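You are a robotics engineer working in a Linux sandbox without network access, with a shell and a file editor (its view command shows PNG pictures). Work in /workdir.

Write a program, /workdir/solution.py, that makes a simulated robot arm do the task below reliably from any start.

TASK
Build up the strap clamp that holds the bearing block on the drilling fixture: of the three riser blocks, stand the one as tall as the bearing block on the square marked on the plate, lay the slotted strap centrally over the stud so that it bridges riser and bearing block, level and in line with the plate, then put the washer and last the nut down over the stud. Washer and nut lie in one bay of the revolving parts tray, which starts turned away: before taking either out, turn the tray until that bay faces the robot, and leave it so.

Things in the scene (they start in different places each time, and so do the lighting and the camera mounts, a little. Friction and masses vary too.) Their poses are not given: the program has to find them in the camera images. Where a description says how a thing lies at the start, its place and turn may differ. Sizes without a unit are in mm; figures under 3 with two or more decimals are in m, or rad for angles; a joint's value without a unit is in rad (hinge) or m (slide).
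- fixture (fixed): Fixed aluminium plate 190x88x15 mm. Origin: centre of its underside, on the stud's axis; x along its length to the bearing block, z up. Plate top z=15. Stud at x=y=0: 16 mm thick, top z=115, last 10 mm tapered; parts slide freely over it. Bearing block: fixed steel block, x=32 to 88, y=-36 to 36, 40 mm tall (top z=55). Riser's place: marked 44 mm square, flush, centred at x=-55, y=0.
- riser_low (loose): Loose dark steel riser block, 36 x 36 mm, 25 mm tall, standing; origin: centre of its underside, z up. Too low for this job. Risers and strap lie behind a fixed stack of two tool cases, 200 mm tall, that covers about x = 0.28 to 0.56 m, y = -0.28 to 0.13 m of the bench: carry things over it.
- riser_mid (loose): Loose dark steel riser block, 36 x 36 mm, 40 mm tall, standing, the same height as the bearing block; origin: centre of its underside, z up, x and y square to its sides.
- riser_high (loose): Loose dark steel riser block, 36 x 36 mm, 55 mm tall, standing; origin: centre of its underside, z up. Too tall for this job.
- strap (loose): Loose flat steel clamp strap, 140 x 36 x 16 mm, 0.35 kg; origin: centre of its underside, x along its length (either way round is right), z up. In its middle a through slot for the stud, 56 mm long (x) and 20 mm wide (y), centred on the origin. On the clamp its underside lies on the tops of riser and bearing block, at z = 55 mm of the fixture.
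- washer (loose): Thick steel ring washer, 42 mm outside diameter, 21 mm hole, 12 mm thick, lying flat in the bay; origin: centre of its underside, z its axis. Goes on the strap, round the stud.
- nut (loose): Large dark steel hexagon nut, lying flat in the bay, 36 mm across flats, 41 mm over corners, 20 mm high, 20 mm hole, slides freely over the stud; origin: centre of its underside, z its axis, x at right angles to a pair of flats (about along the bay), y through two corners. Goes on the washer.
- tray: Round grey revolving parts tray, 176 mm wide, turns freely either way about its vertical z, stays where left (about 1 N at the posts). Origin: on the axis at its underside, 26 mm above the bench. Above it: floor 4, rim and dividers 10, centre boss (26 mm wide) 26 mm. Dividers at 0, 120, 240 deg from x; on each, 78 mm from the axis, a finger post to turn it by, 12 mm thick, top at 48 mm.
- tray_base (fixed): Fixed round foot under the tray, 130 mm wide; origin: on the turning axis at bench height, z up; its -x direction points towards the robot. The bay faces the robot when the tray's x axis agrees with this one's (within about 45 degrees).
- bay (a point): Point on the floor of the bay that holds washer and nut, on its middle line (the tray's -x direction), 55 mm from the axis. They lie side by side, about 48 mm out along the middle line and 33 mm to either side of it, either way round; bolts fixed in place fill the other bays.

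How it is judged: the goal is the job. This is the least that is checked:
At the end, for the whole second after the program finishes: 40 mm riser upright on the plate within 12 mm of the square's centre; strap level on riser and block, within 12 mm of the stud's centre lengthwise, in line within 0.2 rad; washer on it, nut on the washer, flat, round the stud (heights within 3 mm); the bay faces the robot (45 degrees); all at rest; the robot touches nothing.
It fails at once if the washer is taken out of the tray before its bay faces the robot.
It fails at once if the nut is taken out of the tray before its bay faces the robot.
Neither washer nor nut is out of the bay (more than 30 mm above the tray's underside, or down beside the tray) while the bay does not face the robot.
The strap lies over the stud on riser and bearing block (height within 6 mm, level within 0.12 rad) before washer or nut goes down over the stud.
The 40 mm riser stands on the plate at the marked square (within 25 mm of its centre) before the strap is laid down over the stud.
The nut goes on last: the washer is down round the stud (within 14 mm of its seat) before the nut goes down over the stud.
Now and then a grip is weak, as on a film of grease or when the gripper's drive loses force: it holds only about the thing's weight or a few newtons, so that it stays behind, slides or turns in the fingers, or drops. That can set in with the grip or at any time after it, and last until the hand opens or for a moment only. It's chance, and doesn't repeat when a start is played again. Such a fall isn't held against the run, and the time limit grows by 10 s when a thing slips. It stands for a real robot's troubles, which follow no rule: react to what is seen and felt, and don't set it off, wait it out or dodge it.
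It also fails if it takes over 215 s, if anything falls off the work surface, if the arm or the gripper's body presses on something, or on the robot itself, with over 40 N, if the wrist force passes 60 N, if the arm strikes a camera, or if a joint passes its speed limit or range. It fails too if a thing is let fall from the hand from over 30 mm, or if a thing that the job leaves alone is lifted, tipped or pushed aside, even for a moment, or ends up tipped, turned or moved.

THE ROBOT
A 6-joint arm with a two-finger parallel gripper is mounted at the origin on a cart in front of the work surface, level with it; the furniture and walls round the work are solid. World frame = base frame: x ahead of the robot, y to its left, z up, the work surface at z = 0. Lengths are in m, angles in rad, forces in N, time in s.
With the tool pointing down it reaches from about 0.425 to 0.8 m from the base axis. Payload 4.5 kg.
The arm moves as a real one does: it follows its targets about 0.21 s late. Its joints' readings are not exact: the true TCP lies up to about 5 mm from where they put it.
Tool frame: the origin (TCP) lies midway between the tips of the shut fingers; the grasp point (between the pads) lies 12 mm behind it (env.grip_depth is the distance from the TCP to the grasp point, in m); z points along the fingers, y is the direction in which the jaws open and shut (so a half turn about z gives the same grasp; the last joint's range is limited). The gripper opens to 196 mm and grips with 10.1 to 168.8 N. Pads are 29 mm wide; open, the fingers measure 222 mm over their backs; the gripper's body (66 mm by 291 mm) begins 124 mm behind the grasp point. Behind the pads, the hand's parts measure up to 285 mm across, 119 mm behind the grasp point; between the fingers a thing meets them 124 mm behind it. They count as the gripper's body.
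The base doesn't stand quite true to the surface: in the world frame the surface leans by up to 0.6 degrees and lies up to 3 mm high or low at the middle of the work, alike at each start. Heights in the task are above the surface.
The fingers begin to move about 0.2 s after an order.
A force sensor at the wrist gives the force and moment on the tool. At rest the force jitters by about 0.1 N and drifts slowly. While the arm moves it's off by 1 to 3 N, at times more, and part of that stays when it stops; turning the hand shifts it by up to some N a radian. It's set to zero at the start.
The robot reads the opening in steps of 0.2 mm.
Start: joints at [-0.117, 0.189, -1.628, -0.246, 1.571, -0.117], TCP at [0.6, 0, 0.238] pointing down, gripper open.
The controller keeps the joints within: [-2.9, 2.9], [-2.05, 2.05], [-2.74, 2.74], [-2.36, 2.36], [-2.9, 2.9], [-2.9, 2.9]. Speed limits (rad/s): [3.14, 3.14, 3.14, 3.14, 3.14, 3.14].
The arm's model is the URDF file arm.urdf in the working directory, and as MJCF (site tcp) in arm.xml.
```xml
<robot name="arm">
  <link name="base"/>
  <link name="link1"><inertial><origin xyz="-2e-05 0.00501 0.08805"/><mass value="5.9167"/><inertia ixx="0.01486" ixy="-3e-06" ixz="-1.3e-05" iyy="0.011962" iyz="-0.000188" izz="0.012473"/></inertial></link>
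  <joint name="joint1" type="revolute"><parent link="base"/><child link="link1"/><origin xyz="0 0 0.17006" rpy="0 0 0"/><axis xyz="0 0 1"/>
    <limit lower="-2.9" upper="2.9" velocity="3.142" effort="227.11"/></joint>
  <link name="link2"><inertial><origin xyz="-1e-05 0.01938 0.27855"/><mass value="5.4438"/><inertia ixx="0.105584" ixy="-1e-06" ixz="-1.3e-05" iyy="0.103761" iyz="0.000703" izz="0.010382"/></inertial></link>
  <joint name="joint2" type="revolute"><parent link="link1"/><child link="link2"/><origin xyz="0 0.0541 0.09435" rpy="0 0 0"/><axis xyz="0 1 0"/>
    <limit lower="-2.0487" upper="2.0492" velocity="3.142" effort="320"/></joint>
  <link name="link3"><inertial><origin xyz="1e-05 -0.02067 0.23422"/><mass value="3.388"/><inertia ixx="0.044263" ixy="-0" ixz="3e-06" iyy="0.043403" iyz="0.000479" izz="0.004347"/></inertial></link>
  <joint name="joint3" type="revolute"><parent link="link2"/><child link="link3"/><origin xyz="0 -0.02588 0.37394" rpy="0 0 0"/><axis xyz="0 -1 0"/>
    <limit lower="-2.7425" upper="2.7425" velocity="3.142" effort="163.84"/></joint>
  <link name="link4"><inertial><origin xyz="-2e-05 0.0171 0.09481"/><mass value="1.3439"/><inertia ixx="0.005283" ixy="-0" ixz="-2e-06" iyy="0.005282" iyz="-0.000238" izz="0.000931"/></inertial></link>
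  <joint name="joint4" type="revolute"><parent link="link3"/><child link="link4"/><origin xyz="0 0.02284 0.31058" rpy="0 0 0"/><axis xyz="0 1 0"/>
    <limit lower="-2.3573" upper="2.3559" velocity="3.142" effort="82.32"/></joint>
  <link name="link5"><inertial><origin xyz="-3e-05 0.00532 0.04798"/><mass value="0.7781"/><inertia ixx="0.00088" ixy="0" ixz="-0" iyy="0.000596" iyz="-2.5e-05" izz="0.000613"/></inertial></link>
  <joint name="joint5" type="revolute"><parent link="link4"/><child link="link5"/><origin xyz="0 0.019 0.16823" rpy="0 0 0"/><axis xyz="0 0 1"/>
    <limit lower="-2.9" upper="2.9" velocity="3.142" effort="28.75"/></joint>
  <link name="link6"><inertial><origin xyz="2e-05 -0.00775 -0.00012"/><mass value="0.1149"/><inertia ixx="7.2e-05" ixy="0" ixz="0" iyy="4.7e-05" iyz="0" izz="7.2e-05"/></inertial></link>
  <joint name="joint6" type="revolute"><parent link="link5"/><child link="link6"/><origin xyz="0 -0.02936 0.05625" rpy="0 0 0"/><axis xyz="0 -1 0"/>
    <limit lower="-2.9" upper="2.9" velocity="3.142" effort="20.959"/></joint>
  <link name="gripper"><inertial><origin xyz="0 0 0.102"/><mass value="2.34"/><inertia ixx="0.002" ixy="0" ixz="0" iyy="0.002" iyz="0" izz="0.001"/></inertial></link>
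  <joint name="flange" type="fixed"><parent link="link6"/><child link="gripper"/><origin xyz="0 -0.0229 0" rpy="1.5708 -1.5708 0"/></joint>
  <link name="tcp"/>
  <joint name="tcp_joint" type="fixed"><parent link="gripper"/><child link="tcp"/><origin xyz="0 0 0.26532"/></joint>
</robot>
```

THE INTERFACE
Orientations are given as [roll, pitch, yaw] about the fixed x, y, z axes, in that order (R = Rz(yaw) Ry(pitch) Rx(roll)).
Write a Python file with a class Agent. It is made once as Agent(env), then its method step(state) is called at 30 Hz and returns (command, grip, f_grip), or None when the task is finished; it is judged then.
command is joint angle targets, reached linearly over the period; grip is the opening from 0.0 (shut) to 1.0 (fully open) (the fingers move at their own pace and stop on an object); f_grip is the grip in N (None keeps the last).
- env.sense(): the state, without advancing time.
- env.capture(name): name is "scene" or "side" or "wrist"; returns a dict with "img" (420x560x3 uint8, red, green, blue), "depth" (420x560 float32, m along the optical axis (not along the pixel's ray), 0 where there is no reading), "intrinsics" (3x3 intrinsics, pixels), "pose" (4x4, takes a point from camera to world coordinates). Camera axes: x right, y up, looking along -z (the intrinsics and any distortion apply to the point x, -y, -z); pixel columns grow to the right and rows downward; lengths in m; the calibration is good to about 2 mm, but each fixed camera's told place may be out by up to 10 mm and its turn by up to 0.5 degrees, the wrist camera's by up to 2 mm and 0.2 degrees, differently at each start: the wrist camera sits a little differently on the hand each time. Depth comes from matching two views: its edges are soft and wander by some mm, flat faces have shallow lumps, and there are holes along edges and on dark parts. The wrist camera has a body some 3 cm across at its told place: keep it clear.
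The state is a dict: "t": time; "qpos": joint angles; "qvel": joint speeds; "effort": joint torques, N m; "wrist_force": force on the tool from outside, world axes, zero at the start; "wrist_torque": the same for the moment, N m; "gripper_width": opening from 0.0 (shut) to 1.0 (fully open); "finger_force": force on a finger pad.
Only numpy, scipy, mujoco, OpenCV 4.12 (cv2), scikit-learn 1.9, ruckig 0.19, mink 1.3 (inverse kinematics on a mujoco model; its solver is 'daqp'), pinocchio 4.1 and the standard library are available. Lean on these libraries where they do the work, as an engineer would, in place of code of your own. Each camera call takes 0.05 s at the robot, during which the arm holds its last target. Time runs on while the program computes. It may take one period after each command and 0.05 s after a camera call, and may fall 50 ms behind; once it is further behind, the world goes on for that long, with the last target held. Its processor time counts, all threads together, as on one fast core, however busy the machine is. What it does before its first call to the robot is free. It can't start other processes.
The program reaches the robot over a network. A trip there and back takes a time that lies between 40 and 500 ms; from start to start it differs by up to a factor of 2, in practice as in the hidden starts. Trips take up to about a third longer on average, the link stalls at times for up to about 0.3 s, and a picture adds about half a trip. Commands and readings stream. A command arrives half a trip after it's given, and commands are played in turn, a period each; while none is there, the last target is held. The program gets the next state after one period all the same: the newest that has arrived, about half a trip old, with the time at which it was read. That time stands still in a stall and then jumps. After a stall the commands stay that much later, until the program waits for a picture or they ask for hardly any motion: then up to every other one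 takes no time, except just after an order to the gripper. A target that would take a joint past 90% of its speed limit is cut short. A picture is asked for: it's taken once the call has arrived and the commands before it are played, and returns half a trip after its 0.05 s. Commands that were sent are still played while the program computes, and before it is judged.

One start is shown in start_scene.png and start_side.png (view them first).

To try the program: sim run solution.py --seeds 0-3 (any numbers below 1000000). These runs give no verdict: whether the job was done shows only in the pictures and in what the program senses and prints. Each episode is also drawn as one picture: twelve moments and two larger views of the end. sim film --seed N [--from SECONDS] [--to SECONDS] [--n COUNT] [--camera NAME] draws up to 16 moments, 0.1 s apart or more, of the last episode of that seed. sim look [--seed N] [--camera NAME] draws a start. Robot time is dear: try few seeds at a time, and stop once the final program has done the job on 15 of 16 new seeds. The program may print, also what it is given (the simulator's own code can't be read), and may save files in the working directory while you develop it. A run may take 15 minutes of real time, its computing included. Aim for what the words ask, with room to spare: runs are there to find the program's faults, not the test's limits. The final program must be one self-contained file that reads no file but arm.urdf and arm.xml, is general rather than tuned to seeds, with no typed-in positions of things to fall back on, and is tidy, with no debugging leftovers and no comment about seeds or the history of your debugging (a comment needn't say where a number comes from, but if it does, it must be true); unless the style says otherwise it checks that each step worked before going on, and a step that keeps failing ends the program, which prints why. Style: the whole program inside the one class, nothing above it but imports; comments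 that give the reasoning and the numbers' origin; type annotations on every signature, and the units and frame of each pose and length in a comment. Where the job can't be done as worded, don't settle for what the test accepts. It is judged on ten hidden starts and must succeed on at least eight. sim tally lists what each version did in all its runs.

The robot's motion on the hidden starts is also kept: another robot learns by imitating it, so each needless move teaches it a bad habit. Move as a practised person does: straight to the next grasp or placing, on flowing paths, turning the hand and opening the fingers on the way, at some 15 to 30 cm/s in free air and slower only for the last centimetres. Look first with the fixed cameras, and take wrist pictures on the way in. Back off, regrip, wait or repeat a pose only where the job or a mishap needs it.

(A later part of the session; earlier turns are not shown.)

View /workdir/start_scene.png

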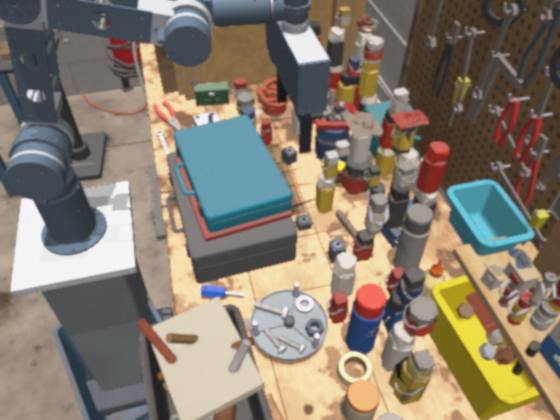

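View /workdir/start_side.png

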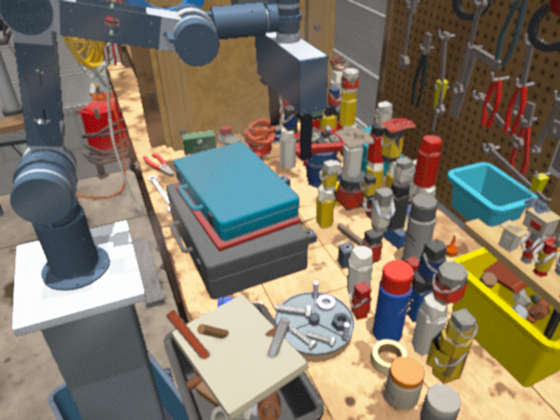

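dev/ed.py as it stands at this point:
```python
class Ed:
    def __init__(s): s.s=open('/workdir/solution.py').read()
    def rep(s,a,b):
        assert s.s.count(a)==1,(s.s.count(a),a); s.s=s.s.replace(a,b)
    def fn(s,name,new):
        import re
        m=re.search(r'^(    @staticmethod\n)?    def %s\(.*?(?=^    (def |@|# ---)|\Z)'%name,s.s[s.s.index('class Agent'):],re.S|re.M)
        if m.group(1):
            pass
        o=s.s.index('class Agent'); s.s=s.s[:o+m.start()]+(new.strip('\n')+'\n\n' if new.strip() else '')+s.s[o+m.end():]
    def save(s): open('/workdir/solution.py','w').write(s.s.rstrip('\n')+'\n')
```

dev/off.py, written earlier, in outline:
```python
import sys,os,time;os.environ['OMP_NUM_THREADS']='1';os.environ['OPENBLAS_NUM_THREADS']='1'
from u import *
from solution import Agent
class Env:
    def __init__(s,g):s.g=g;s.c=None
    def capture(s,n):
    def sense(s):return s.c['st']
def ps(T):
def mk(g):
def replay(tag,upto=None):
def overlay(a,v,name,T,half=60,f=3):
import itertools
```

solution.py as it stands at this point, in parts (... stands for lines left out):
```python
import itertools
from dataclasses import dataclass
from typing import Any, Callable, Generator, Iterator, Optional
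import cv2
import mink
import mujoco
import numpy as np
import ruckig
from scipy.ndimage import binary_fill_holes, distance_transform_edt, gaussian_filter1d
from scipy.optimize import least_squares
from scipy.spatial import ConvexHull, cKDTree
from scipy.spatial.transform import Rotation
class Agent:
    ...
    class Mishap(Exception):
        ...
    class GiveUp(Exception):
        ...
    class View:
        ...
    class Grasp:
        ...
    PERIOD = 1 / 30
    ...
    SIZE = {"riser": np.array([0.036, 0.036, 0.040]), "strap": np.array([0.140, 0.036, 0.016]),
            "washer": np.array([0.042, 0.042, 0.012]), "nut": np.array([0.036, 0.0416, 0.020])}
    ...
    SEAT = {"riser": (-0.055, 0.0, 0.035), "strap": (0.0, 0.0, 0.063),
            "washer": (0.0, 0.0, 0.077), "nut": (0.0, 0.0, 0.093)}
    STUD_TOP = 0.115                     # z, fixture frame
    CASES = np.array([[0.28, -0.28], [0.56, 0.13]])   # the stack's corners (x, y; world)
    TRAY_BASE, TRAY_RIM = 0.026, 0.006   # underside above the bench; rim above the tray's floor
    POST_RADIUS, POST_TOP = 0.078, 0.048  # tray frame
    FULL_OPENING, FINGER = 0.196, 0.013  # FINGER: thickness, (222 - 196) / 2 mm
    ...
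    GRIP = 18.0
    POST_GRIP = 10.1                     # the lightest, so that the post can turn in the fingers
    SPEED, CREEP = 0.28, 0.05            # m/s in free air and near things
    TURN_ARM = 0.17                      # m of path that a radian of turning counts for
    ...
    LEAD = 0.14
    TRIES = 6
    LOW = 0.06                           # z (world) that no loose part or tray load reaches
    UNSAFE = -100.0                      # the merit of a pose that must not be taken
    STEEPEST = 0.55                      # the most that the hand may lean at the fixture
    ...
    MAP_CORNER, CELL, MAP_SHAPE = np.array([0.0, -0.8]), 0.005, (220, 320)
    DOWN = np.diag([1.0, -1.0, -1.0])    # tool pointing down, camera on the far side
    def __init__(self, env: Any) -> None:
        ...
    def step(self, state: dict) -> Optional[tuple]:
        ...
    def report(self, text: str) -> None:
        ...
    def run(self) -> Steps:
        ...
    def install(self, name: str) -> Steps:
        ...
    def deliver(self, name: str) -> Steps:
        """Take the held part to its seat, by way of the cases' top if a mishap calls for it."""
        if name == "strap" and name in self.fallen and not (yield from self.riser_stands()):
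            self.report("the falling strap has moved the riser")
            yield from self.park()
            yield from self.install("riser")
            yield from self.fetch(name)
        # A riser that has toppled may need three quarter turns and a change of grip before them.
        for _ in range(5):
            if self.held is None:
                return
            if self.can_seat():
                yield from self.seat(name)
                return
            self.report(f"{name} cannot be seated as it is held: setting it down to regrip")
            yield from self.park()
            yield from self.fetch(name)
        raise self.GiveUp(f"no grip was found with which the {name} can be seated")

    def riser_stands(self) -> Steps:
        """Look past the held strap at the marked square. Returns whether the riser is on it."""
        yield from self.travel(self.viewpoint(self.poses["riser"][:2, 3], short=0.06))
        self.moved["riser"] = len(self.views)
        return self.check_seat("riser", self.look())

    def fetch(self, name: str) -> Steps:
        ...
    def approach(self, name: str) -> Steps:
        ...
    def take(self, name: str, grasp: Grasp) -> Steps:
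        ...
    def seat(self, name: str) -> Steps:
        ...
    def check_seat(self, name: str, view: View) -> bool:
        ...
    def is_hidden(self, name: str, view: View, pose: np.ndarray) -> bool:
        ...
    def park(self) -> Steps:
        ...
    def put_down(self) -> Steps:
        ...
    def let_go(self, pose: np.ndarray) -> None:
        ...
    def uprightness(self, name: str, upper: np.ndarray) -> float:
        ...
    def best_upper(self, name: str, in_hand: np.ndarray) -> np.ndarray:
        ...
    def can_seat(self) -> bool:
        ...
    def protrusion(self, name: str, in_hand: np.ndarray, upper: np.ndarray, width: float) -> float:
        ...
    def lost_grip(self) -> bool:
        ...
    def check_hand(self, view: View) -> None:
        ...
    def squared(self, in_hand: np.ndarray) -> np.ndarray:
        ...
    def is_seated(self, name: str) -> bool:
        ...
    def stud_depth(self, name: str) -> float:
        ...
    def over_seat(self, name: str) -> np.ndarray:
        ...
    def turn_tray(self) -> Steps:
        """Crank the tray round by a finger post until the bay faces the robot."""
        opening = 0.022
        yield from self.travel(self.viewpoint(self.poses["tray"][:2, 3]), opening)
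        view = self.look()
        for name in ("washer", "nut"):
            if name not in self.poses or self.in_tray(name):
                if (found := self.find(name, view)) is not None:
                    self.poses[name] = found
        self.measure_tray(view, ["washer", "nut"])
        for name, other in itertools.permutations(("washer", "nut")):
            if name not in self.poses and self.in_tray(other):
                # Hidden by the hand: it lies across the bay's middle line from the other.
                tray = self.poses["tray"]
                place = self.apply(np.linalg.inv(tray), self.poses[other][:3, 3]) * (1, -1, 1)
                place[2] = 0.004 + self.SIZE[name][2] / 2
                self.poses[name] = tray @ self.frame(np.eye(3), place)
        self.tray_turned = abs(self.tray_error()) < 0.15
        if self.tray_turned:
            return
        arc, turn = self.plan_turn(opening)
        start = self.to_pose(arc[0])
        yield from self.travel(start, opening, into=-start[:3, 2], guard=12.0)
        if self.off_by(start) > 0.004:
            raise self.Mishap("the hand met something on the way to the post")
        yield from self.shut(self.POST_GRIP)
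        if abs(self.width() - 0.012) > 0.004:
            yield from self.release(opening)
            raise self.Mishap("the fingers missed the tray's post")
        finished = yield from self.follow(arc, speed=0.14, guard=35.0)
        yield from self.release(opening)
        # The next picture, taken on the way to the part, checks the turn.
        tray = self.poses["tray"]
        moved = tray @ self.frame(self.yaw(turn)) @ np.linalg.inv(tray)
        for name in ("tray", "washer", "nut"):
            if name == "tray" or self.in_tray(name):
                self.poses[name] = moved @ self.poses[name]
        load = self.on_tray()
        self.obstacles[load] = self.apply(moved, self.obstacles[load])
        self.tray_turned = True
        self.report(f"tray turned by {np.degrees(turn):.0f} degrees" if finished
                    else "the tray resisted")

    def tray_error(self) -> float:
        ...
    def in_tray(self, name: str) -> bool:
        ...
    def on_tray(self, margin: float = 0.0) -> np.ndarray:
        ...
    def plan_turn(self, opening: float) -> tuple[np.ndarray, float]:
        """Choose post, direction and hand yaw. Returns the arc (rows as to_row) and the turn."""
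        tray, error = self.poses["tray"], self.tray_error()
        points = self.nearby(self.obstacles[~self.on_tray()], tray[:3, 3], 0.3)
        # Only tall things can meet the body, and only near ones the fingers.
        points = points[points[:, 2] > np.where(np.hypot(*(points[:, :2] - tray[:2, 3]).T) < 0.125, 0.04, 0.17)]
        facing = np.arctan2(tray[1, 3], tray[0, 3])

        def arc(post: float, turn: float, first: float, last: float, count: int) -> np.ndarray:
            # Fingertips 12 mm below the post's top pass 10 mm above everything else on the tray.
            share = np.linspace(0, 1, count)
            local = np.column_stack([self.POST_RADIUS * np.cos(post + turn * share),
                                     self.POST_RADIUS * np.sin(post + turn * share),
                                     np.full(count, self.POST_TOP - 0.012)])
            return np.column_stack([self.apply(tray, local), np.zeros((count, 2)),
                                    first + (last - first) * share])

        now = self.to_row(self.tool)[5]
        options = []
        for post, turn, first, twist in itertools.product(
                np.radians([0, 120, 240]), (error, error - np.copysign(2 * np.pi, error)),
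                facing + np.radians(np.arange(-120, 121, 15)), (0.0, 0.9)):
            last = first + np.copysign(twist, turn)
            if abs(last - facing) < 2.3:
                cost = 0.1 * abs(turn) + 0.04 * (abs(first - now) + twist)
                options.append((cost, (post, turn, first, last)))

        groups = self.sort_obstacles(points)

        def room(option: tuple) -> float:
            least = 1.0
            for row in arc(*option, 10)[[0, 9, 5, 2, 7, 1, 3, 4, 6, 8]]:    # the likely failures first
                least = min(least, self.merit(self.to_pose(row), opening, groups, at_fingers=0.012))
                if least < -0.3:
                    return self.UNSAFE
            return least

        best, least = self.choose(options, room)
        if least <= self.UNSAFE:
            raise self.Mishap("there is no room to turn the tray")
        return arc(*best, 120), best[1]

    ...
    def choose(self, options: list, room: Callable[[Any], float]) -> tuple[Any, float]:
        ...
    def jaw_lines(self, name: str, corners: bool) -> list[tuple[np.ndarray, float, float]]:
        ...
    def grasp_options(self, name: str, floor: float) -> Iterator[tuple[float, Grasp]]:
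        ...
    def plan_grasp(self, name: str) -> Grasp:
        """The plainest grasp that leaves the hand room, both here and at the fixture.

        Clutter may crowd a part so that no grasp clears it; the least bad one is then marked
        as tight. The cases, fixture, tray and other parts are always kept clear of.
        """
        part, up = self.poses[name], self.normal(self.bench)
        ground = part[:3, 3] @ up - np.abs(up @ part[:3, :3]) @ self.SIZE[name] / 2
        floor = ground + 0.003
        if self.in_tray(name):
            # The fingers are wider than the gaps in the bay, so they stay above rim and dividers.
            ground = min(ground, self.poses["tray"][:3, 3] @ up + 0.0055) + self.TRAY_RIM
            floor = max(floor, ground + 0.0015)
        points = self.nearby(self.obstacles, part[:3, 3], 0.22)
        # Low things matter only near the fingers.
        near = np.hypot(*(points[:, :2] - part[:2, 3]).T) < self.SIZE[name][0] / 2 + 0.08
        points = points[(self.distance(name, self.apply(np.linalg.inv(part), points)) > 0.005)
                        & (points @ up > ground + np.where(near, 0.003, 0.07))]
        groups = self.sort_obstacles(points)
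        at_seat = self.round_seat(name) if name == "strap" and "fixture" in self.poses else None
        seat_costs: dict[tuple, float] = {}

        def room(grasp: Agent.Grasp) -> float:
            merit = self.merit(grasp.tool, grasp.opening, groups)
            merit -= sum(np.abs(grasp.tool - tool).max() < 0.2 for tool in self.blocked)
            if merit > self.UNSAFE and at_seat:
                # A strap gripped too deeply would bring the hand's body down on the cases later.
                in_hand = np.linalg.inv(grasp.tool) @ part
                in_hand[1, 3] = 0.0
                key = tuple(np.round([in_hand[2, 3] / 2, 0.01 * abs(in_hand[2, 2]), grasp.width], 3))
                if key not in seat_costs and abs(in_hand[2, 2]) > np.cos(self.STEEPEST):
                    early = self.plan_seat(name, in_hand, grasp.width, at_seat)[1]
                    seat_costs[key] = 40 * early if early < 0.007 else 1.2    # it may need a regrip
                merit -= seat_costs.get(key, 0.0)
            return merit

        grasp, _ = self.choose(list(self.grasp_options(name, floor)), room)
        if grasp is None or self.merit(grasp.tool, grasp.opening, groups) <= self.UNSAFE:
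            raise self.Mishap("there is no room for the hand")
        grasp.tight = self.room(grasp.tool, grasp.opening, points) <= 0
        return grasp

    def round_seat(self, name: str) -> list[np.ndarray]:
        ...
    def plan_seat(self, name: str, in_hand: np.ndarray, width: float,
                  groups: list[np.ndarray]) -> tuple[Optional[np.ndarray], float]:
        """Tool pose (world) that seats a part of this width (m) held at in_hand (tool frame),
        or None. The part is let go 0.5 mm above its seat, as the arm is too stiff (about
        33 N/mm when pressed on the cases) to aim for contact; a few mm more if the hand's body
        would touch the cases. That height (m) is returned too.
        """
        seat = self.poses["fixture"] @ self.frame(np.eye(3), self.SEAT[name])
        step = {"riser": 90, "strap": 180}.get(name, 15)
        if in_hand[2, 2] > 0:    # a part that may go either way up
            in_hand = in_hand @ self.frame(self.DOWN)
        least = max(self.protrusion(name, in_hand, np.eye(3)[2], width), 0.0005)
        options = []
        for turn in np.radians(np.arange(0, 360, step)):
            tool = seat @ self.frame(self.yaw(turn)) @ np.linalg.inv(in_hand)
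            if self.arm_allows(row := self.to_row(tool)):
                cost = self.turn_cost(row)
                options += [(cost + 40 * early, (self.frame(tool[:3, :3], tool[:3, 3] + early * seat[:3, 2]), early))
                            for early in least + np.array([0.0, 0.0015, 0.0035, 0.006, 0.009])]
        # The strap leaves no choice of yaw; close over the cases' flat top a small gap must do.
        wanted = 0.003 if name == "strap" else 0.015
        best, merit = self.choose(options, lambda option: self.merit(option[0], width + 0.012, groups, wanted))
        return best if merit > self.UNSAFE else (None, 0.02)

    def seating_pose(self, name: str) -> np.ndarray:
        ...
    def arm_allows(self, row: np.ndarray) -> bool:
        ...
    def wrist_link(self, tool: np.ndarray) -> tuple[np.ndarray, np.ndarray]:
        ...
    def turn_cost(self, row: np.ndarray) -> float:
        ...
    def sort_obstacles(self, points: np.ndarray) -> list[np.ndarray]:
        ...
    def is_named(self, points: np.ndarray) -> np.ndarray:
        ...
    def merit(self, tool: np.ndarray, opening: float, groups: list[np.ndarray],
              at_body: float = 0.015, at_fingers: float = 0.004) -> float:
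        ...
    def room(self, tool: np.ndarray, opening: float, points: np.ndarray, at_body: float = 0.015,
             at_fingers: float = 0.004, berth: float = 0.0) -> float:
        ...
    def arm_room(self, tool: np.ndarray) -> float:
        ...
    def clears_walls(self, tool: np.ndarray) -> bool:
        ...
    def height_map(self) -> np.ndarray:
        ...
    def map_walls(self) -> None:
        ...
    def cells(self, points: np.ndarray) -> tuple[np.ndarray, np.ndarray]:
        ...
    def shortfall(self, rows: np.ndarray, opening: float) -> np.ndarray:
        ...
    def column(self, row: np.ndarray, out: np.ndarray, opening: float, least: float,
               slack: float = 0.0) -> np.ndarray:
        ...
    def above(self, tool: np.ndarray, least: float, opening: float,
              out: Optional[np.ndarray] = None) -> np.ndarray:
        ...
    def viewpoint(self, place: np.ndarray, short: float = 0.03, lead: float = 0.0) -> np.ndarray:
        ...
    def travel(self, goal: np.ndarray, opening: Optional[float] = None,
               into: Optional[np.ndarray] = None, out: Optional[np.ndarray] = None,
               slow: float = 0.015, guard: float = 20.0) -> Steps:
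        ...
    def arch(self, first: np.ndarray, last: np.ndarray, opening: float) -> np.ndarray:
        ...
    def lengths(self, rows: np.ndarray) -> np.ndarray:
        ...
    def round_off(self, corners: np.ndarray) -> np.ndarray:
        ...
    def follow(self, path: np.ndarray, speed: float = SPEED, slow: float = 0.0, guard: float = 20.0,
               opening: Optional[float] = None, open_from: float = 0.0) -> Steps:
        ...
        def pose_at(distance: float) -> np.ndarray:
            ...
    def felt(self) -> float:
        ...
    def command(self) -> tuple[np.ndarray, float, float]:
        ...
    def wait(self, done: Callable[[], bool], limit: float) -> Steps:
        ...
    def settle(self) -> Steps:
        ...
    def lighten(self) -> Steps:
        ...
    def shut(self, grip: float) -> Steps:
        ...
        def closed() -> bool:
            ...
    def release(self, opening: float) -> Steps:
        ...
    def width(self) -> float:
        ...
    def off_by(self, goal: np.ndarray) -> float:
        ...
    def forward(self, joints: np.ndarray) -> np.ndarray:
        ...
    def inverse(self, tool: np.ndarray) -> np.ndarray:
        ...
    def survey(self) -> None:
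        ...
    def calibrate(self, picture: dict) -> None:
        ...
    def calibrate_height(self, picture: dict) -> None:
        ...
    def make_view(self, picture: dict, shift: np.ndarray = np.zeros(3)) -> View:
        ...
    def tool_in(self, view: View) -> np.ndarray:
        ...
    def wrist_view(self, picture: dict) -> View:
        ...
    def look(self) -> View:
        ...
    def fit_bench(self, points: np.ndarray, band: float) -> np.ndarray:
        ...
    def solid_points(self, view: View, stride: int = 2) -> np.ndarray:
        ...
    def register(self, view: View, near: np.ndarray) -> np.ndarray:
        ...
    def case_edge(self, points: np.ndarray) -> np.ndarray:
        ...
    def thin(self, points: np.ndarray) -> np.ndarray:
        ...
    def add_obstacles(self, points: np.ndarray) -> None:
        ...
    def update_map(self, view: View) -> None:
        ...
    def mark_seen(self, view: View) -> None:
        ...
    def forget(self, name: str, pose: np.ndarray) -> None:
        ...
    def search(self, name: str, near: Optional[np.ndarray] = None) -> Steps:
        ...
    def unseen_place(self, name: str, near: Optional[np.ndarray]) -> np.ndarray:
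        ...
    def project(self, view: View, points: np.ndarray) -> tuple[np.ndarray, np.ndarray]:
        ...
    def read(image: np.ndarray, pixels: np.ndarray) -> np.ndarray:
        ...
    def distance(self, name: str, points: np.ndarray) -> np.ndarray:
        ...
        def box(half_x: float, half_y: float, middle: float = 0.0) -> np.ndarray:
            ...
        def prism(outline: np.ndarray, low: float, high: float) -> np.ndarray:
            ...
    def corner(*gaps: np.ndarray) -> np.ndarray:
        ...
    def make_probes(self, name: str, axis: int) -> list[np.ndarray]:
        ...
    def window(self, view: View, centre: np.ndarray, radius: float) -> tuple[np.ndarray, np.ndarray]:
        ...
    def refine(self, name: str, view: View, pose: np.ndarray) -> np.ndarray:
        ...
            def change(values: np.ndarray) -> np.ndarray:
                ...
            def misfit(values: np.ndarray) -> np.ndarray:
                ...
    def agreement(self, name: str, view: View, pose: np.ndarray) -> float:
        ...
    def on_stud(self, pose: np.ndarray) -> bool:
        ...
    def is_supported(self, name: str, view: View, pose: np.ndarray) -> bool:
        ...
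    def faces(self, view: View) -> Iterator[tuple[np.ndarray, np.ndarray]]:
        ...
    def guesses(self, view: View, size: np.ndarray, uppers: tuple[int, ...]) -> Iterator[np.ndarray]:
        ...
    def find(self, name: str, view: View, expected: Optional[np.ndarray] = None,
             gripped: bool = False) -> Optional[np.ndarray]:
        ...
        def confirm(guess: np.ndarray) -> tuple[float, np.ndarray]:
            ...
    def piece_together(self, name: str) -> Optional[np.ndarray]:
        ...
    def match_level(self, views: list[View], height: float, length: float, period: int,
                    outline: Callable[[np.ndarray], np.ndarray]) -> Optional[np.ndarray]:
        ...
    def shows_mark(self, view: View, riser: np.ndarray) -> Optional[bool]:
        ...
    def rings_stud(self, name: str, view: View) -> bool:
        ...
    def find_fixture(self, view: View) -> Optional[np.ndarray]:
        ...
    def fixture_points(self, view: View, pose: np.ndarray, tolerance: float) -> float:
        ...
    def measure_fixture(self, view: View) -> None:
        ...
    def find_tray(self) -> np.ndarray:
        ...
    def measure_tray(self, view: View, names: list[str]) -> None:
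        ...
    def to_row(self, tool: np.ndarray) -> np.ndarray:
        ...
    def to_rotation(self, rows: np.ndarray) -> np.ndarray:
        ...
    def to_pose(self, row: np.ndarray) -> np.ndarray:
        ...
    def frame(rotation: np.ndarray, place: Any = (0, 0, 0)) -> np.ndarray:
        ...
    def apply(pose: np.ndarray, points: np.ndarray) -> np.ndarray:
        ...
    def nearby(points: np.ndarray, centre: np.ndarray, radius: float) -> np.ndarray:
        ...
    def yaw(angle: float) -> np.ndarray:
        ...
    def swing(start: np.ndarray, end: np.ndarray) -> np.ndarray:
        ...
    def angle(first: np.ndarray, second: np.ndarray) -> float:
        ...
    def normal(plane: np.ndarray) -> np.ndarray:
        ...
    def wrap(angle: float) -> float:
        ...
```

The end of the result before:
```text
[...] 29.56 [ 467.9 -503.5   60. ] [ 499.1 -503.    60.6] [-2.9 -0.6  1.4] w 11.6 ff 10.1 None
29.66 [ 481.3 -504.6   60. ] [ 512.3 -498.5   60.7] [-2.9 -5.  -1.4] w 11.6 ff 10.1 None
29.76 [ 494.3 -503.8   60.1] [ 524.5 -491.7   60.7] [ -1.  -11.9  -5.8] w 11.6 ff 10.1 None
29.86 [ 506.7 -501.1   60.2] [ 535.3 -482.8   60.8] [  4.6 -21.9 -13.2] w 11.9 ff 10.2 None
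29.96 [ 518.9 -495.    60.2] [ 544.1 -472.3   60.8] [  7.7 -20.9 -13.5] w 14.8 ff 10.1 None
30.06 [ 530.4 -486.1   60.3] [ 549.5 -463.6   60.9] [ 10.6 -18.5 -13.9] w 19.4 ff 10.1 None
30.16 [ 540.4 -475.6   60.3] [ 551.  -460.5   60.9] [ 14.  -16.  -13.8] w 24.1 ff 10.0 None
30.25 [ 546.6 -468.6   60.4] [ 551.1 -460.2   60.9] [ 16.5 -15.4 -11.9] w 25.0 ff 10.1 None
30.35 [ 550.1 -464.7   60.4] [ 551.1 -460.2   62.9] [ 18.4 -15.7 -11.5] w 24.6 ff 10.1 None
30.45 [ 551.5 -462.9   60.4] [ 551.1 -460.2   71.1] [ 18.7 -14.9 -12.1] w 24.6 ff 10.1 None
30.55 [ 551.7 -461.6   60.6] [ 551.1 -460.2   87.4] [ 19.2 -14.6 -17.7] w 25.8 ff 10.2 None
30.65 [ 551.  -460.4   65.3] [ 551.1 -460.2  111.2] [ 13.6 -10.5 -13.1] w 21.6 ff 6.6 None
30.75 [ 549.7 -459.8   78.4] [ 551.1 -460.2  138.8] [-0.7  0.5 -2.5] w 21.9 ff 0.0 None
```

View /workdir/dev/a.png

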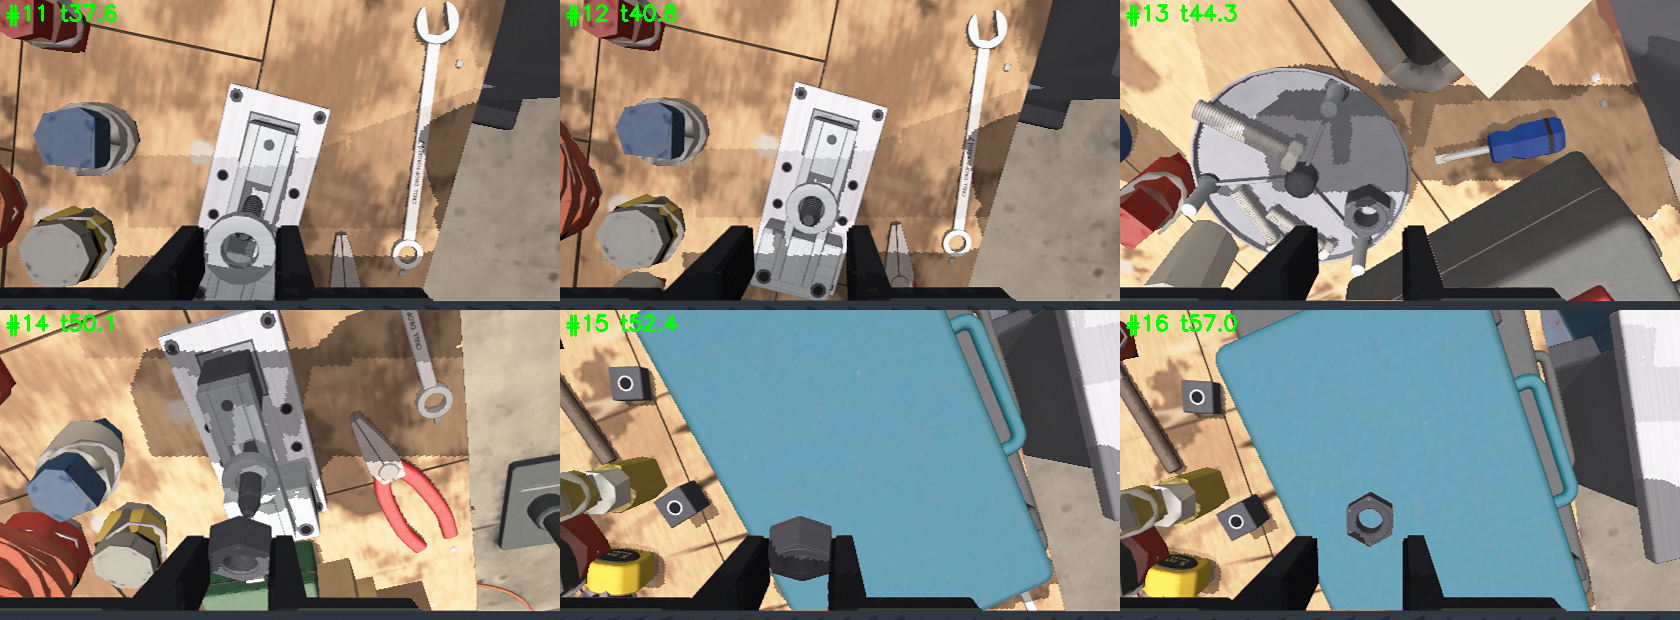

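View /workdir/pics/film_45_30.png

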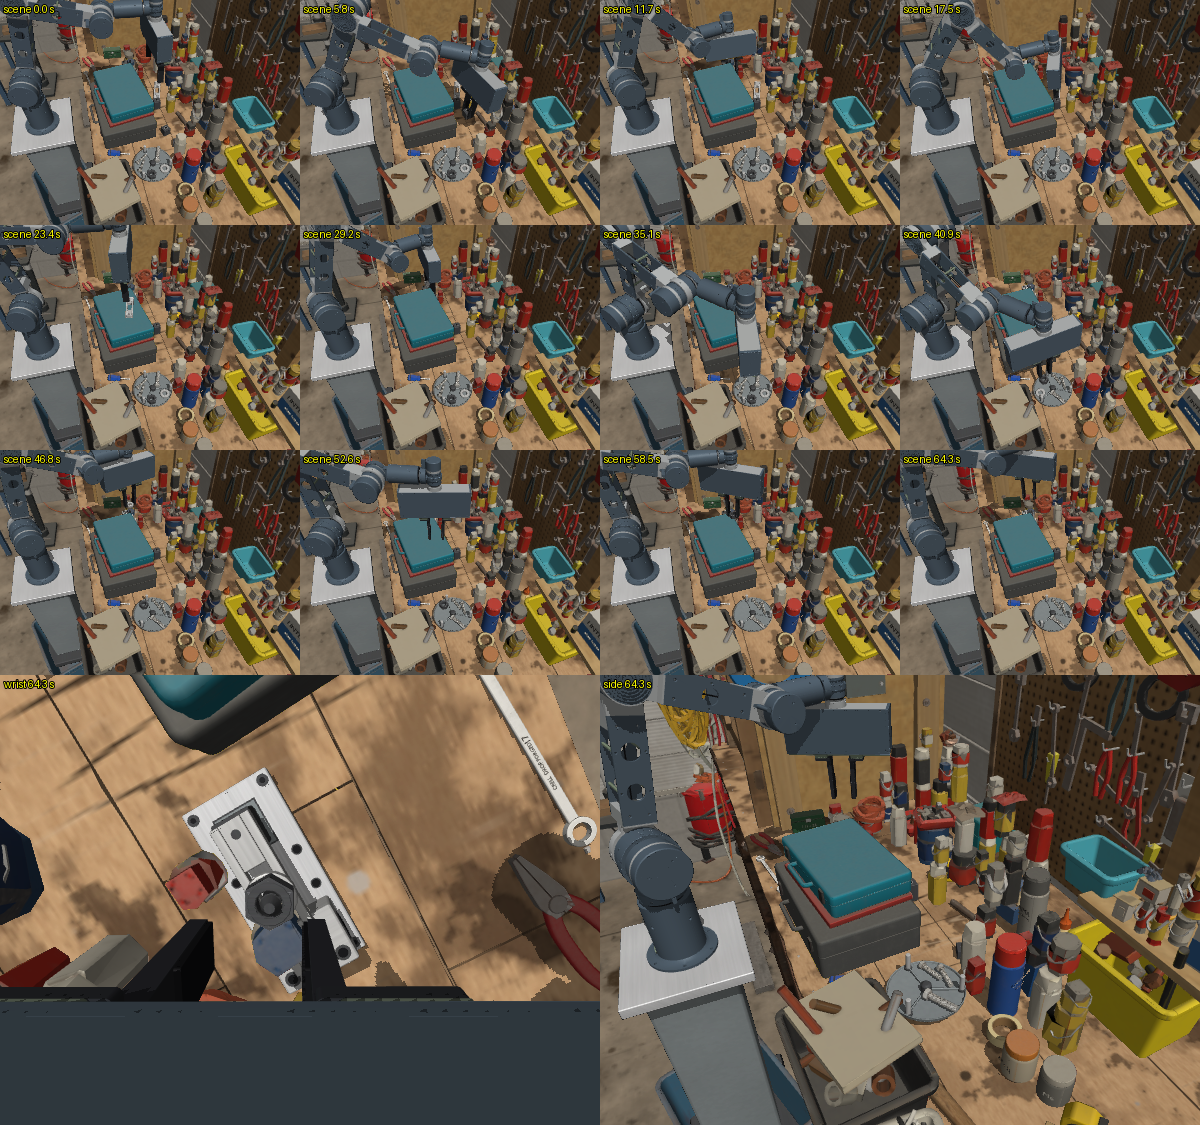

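```bash
cd /workdir/dev; cat > e.py <<'E'
from ed import Ed
e=Ed()
e.rep('''        if name == "strap" and name in self.fallen and not (yield from self.riser_stands()):
''','''        if name == "strap" and name in self.fallen and not (yield from self.riser_stands()):
''')
e.rep('''        """Look past the held strap at the marked square. Returns whether the riser is on it."""
''','''        """Returns whether the riser is still on the marked square. If the held strap fell within
        its own length of it, that takes a look."""
        if np.linalg.norm(self.poses["strap"][:2, 3] - self.poses["riser"][:2, 3]) > 0.14:
            return True
''')
e.rep('''        seat_costs: dict[tuple, float] = {}

        def room(grasp: Agent.Grasp) -> float:
''','''        seat_costs: dict[tuple, float] = {}
        best = self.UNSAFE    # of the cheaper grasps so far

        def room(grasp: Agent.Grasp) -> float:
            nonlocal best
''')
e.rep("            if merit > self.UNSAFE and at_seat:","            if merit > best and at_seat:")
e.rep("key = tuple(np.round([in_hand[2, 3] / 2, 0.01 * abs(in_hand[2, 2]), grasp.width], 3))","key = tuple(np.round([in_hand[2, 3] / 2, 0.02 * in_hand[0, 2], grasp.width], 3))")
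e.rep('''                    seat_costs[key] = 40 * early if early < 0.007 else 1.2    # it may need a regrip
                merit -= seat_costs.get(key, 0.0)
''','''                    seat_costs[key] = 60 * early
                merit -= seat_costs.get(key, 0.0)
            best = max(best, merit)
''')
e.rep('''        would touch the cases. That height (m) is returned too.
''','''        would touch the cases. That height (m) is returned too, or 0.02 with None.
''')
e.rep('''(0.0, 0.9)):
            last = first + np.copysign(twist, turn)
            if abs(last - facing) < 2.3:
                cost = 0.1 * abs(turn) + 0.04 * (abs(first - now) + twist)
''','''(0.0, 0.8, 1.6)):
            last = first + np.copysign(twist, turn)
            if abs(last - facing) < 2.3 and twist < abs(turn):
                # Pads that face along the post's path push it, and it rolls freely across them.
                # Edge-on, they drag it until it wedges them apart with up to 30 N.
                askew = tray_yaw + post - first + np.linspace(0, turn - (last - first), 9)
                edge_on = np.abs(np.sin(askew)) > 0.9
                cost = (0.1 * abs(turn) + 0.04 * (abs(first - now) + twist)
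                        + 0.15 * edge_on[1:-1].any() + 0.1 * edge_on.mean())
''')
e.rep('''        now = self.to_row(self.tool)[5]
        options = []
        for post''','''        now, tray_yaw = self.to_row(self.tool)[5], np.arctan2(tray[1, 0], tray[0, 0])
        options = []
        for post''')
e.rep("speed=0.14, guard=35.0","speed=0.14, guard=40.0")
e.save()
E
python e.py; cat > t19.py <<'E'
from off import *
import glob
for f in sorted(glob.glob('data/r_22[12]*.txt'))[2:]:
    tag=f[-8:-4];L=open(f).read()
    if 'tray turned' not in L: continue
    done=False
    for i,a,v,c in replay(tag):
        if not a.held and 'strap' in a.poses and a.tool[1,3]>0 and np.linalg.norm(a.tool[:2,3]-a.poses['strap'][:2,3])<.07 and not a.on_stud(a.poses['strap']) and 'fixture' in a.poses and a.tool[2,3]<.3:
            t=time.time();g=a.plan_grasp('strap');t=time.time()-t;ih=np.linalg.inv(g.tool)@a.poses['strap'];ih[1,3]=0;print(tag,'strap',ps(g.tool),round(g.opening,3),g.tight,'%.2f'%t,a.plan_seat('strap',ih,g.width,a.round_seat('strap'))[1])
        if not a.held and a.tool[1,3]<-.3 and 'fixture' in a.poses and 'strap' in a.poses and a.on_stud(a.poses['strap']):
            for n in('washer','nut'):
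                p=a.find(n,v)
                if p is not None:a.poses[n]=p
            a.measure_tray(v,['washer','nut']);t=time.time();arc,turn=a.plan_turn(.022);c=a.poses['tray'][:2,3]
            k=np.degrees(np.arctan2(*(arc[:,:2]-c).T[::-1])-arc[:,5]);print(tag,'   turn %.0f yaw now %.0f %.0f..%.0f askew'%tuple(np.degrees([turn,a.to_row(a.tool)[5],arc[0,5],arc[-1,5]])),((k[::20]+90)%180-90).round(),'%.2fs'%(time.time()-t));break
E
python t19.py
```

```text
2428 strap (639.1 206.2 6.0 yaw -24.2 tilt 10.4) 0.152 True 0.36 0.0005
2428    turn 178 yaw now -24 -99..-99 askew [-43. -13.  17.  47.  77. -73.] 0.33s
2431 strap (554.0 258.7 3.7 yaw 13.0 tilt 0.4) 0.152 False 0.07 0.0005
2431    turn -152 yaw now -50 -80..-80 askew [-29. -54. -80.  75.  49.  23.] 0.27s
2433 strap (688.9 105.7 9.4 yaw 65.3 tilt 0.4) 0.048 True 0.41 0.0005
2433    turn -137 yaw now 19 4..4 askew [-11. -34. -57. -80.  77.  54.] 0.15s
2611 strap (670.4 130.6 13.4 yaw 21.4 tilt 14.9) 0.152 False 0.39 0.0095
2611 strap (668.6 129.4 12.4 yaw 21.2 tilt 14.6) 0.152 False 0.39 0.0095
2611    turn -130 yaw now 3 3..3 askew [-19. -40. -62. -84.  75.  53.] 0.24s
2821 strap (527.7 258.9 3.5 yaw 12.0 tilt 5.2) 0.152 False 0.08 0.0005
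2821    turn 136 yaw now -52 -82..-82 askew [-16.   7.  30.  53.  75. -82.] 0.14s
2826 strap (598.5 163.0 7.4 yaw -18.6 tilt 5.1) 0.152 False 0.29 0.006500000000000001
2826    turn 134 yaw now 84 83..83 askew [  1.  23.  46.  68. -89. -66.] 0.14s
2827 strap (655.3 169.0 12.4 yaw 0.1 tilt 9.8) 0.152 False 0.18 0.004
2827 strap (651.5 167.3 11.6 yaw 0.2 tilt 9.8) 0.152 False 0.17 0.004
2827    turn -137 yaw now -12 3..3 askew [-12. -35. -58. -80.  77.  54.] 0.24s
2828 strap (646.9 82.8 10.8 yaw -18.7 tilt 4.8) 0.152 False 0.34 0.0095
2828    turn -127 yaw now -10 -85..-85 askew [-52. -73.  86.  64.  43.  21.] 0.20s
2871 strap (570.3 263.9 7.3 yaw 15.0 tilt 0.3) 0.152 False 0.14 0.002
2871    turn 173 yaw now -49 -94..-94 askew [-39. -10.  19.  48.  77. -74.] 0.43s
2881 strap (616.8 208.1 8.8 yaw 86.7 tilt 14.6) 0.048 True 0.32 0.0005
2881    turn -119 yaw now -85 -85..-85 askew [-60. -80.  80.  60.  40.  20.] 0.18s
2889 strap (597.1 103.9 4.0 yaw -1.7 tilt 0.4) 0.152 False 0.07 0.0005
2889    turn 157 yaw now -11 18..18 askew [-21.   6.  32.  59.  85. -69.] 0.30s
2897 strap (673.3 177.0 8.8 yaw -3.1 tilt 9.8) 0.152 True 0.38 0.004
2897    turn 190 yaw now -52 -97..-97 askew [-55. -23.   9.  41.  72. -76.] 0.32s
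```

```bash
cd /workdir/dev; cat > t20.py <<'E'
from off import *
import glob
for f in sorted(glob.glob('data/r_22[12]*.txt'))[2:]:
    tag=f[-8:-4];L=open(f).read()
    if 'tray turned' not in L: continue
    for i,a,v,c in replay(tag):
        if not a.held and a.tool[1,3]<-.3 and 'fixture' in a.poses and 'strap' in a.poses and a.on_stud(a.poses['strap']):
            for n in('washer','nut'):
                p=a.find(n,v)
                if p is not None:a.poses[n]=p
            a.measure_tray(v,['washer','nut']);ty=np.arctan2(a.poses['tray'][1,0],a.poses['tray'][0,0])
            def ch(options,room):
                R=[(room(o),c,o) for c,o in options];out=[]
                for lim in (1.1,.9,.8):
                    S=[r for r in R if (abs(np.sin(ty+r[2][0]-r[2][2]+np.linspace(0,r[2][1]-r[2][3]+r[2][2],9)))[1:-1]<lim).all()]
                    b=max(S,key=lambda r:r[0]-r[1]) if S else None;out.append(None if b is None else '%.2f c%.2f %s'%(b[0],b[1],np.degrees(b[2]).round()))
                print(tag,out);b=max(R,key=lambda r:r[0]-r[1]);return b[2],b[0]
            a.choose=ch;a.plan_turn(.022);break
E
python t20.py
```

```text
2428 ['0.96 c0.55 [240. 178. -99. -99.]', '-100.00 c0.35 [120. 178. -24.  22.]', '-100.00 c0.38 [120. 178. -24.  67.]']
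2431 ['0.90 c0.47 [ 120. -152.  -80.  -80.]', '0.29 c0.37 [ 120. -152.   10.  -82.]', '0.18 c0.31 [ 240. -152.  -35.  -81.]']
2433 ['0.95 c0.43 [ 240. -137.    4.    4.]', '0.26 c0.33 [ 240. -137.  -71. -117.]', '0.26 c0.33 [ 240. -137.  -71. -117.]']
2611 ['0.78 c0.42 [ 240. -130.    3.    3.]', '0.57 c0.34 [   0. -130.   78.  -14.]', '0.57 c0.34 [   0. -130.   78.  -14.]']
2821 ['1.00 c0.44 [240. 136. -82. -82.]', '0.25 c0.27 [  0. 136. -82. -82.]', '0.26 c0.31 [   0.  136. -112.  -66.]']
2826 ['0.95 c0.42 [240. 134.  83.  83.]', '0.19 c0.39 [  0. 134. -97. -51.]', '0.19 c0.39 [  0. 134. -97. -51.]']
2827 ['0.81 c0.43 [ 240. -137.    3.    3.]', '0.48 c0.32 [   0. -137.   63.   17.]', '0.48 c0.32 [   0. -137.   63.   17.]']
2828 ['1.00 c0.47 [ 120. -127.  -85.  -85.]', '0.29 c0.35 [   0. -127.   80.  -11.]', '0.29 c0.35 [   0. -127.   80.  -11.]']
2871 ['0.77 c0.52 [240. 173. -94. -94.]', '0.61 c0.41 [ 240.  173. -109.  -18.]', '0.61 c0.41 [ 240.  173. -109.  -18.]']
2881 ['0.83 c0.39 [ 120. -119.  -85.  -85.]', '0.24 c0.39 [   0. -119.   80.  -12.]', '0.24 c0.39 [   0. -119.   80.  -12.]']
2889 ['0.79 c0.47 [  0. 157.  18.  18.]', '0.13 c0.35 [120. 157. -27.  65.]', '0.13 c0.35 [120. 157. -27.  65.]']
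2897 ['0.91 c0.54 [240. 190. -97. -97.]', '0.17 c0.38 [ 240. -170.  -22. -113.]', '0.17 c0.38 [ 240. -170.  -22. -113.]']
```

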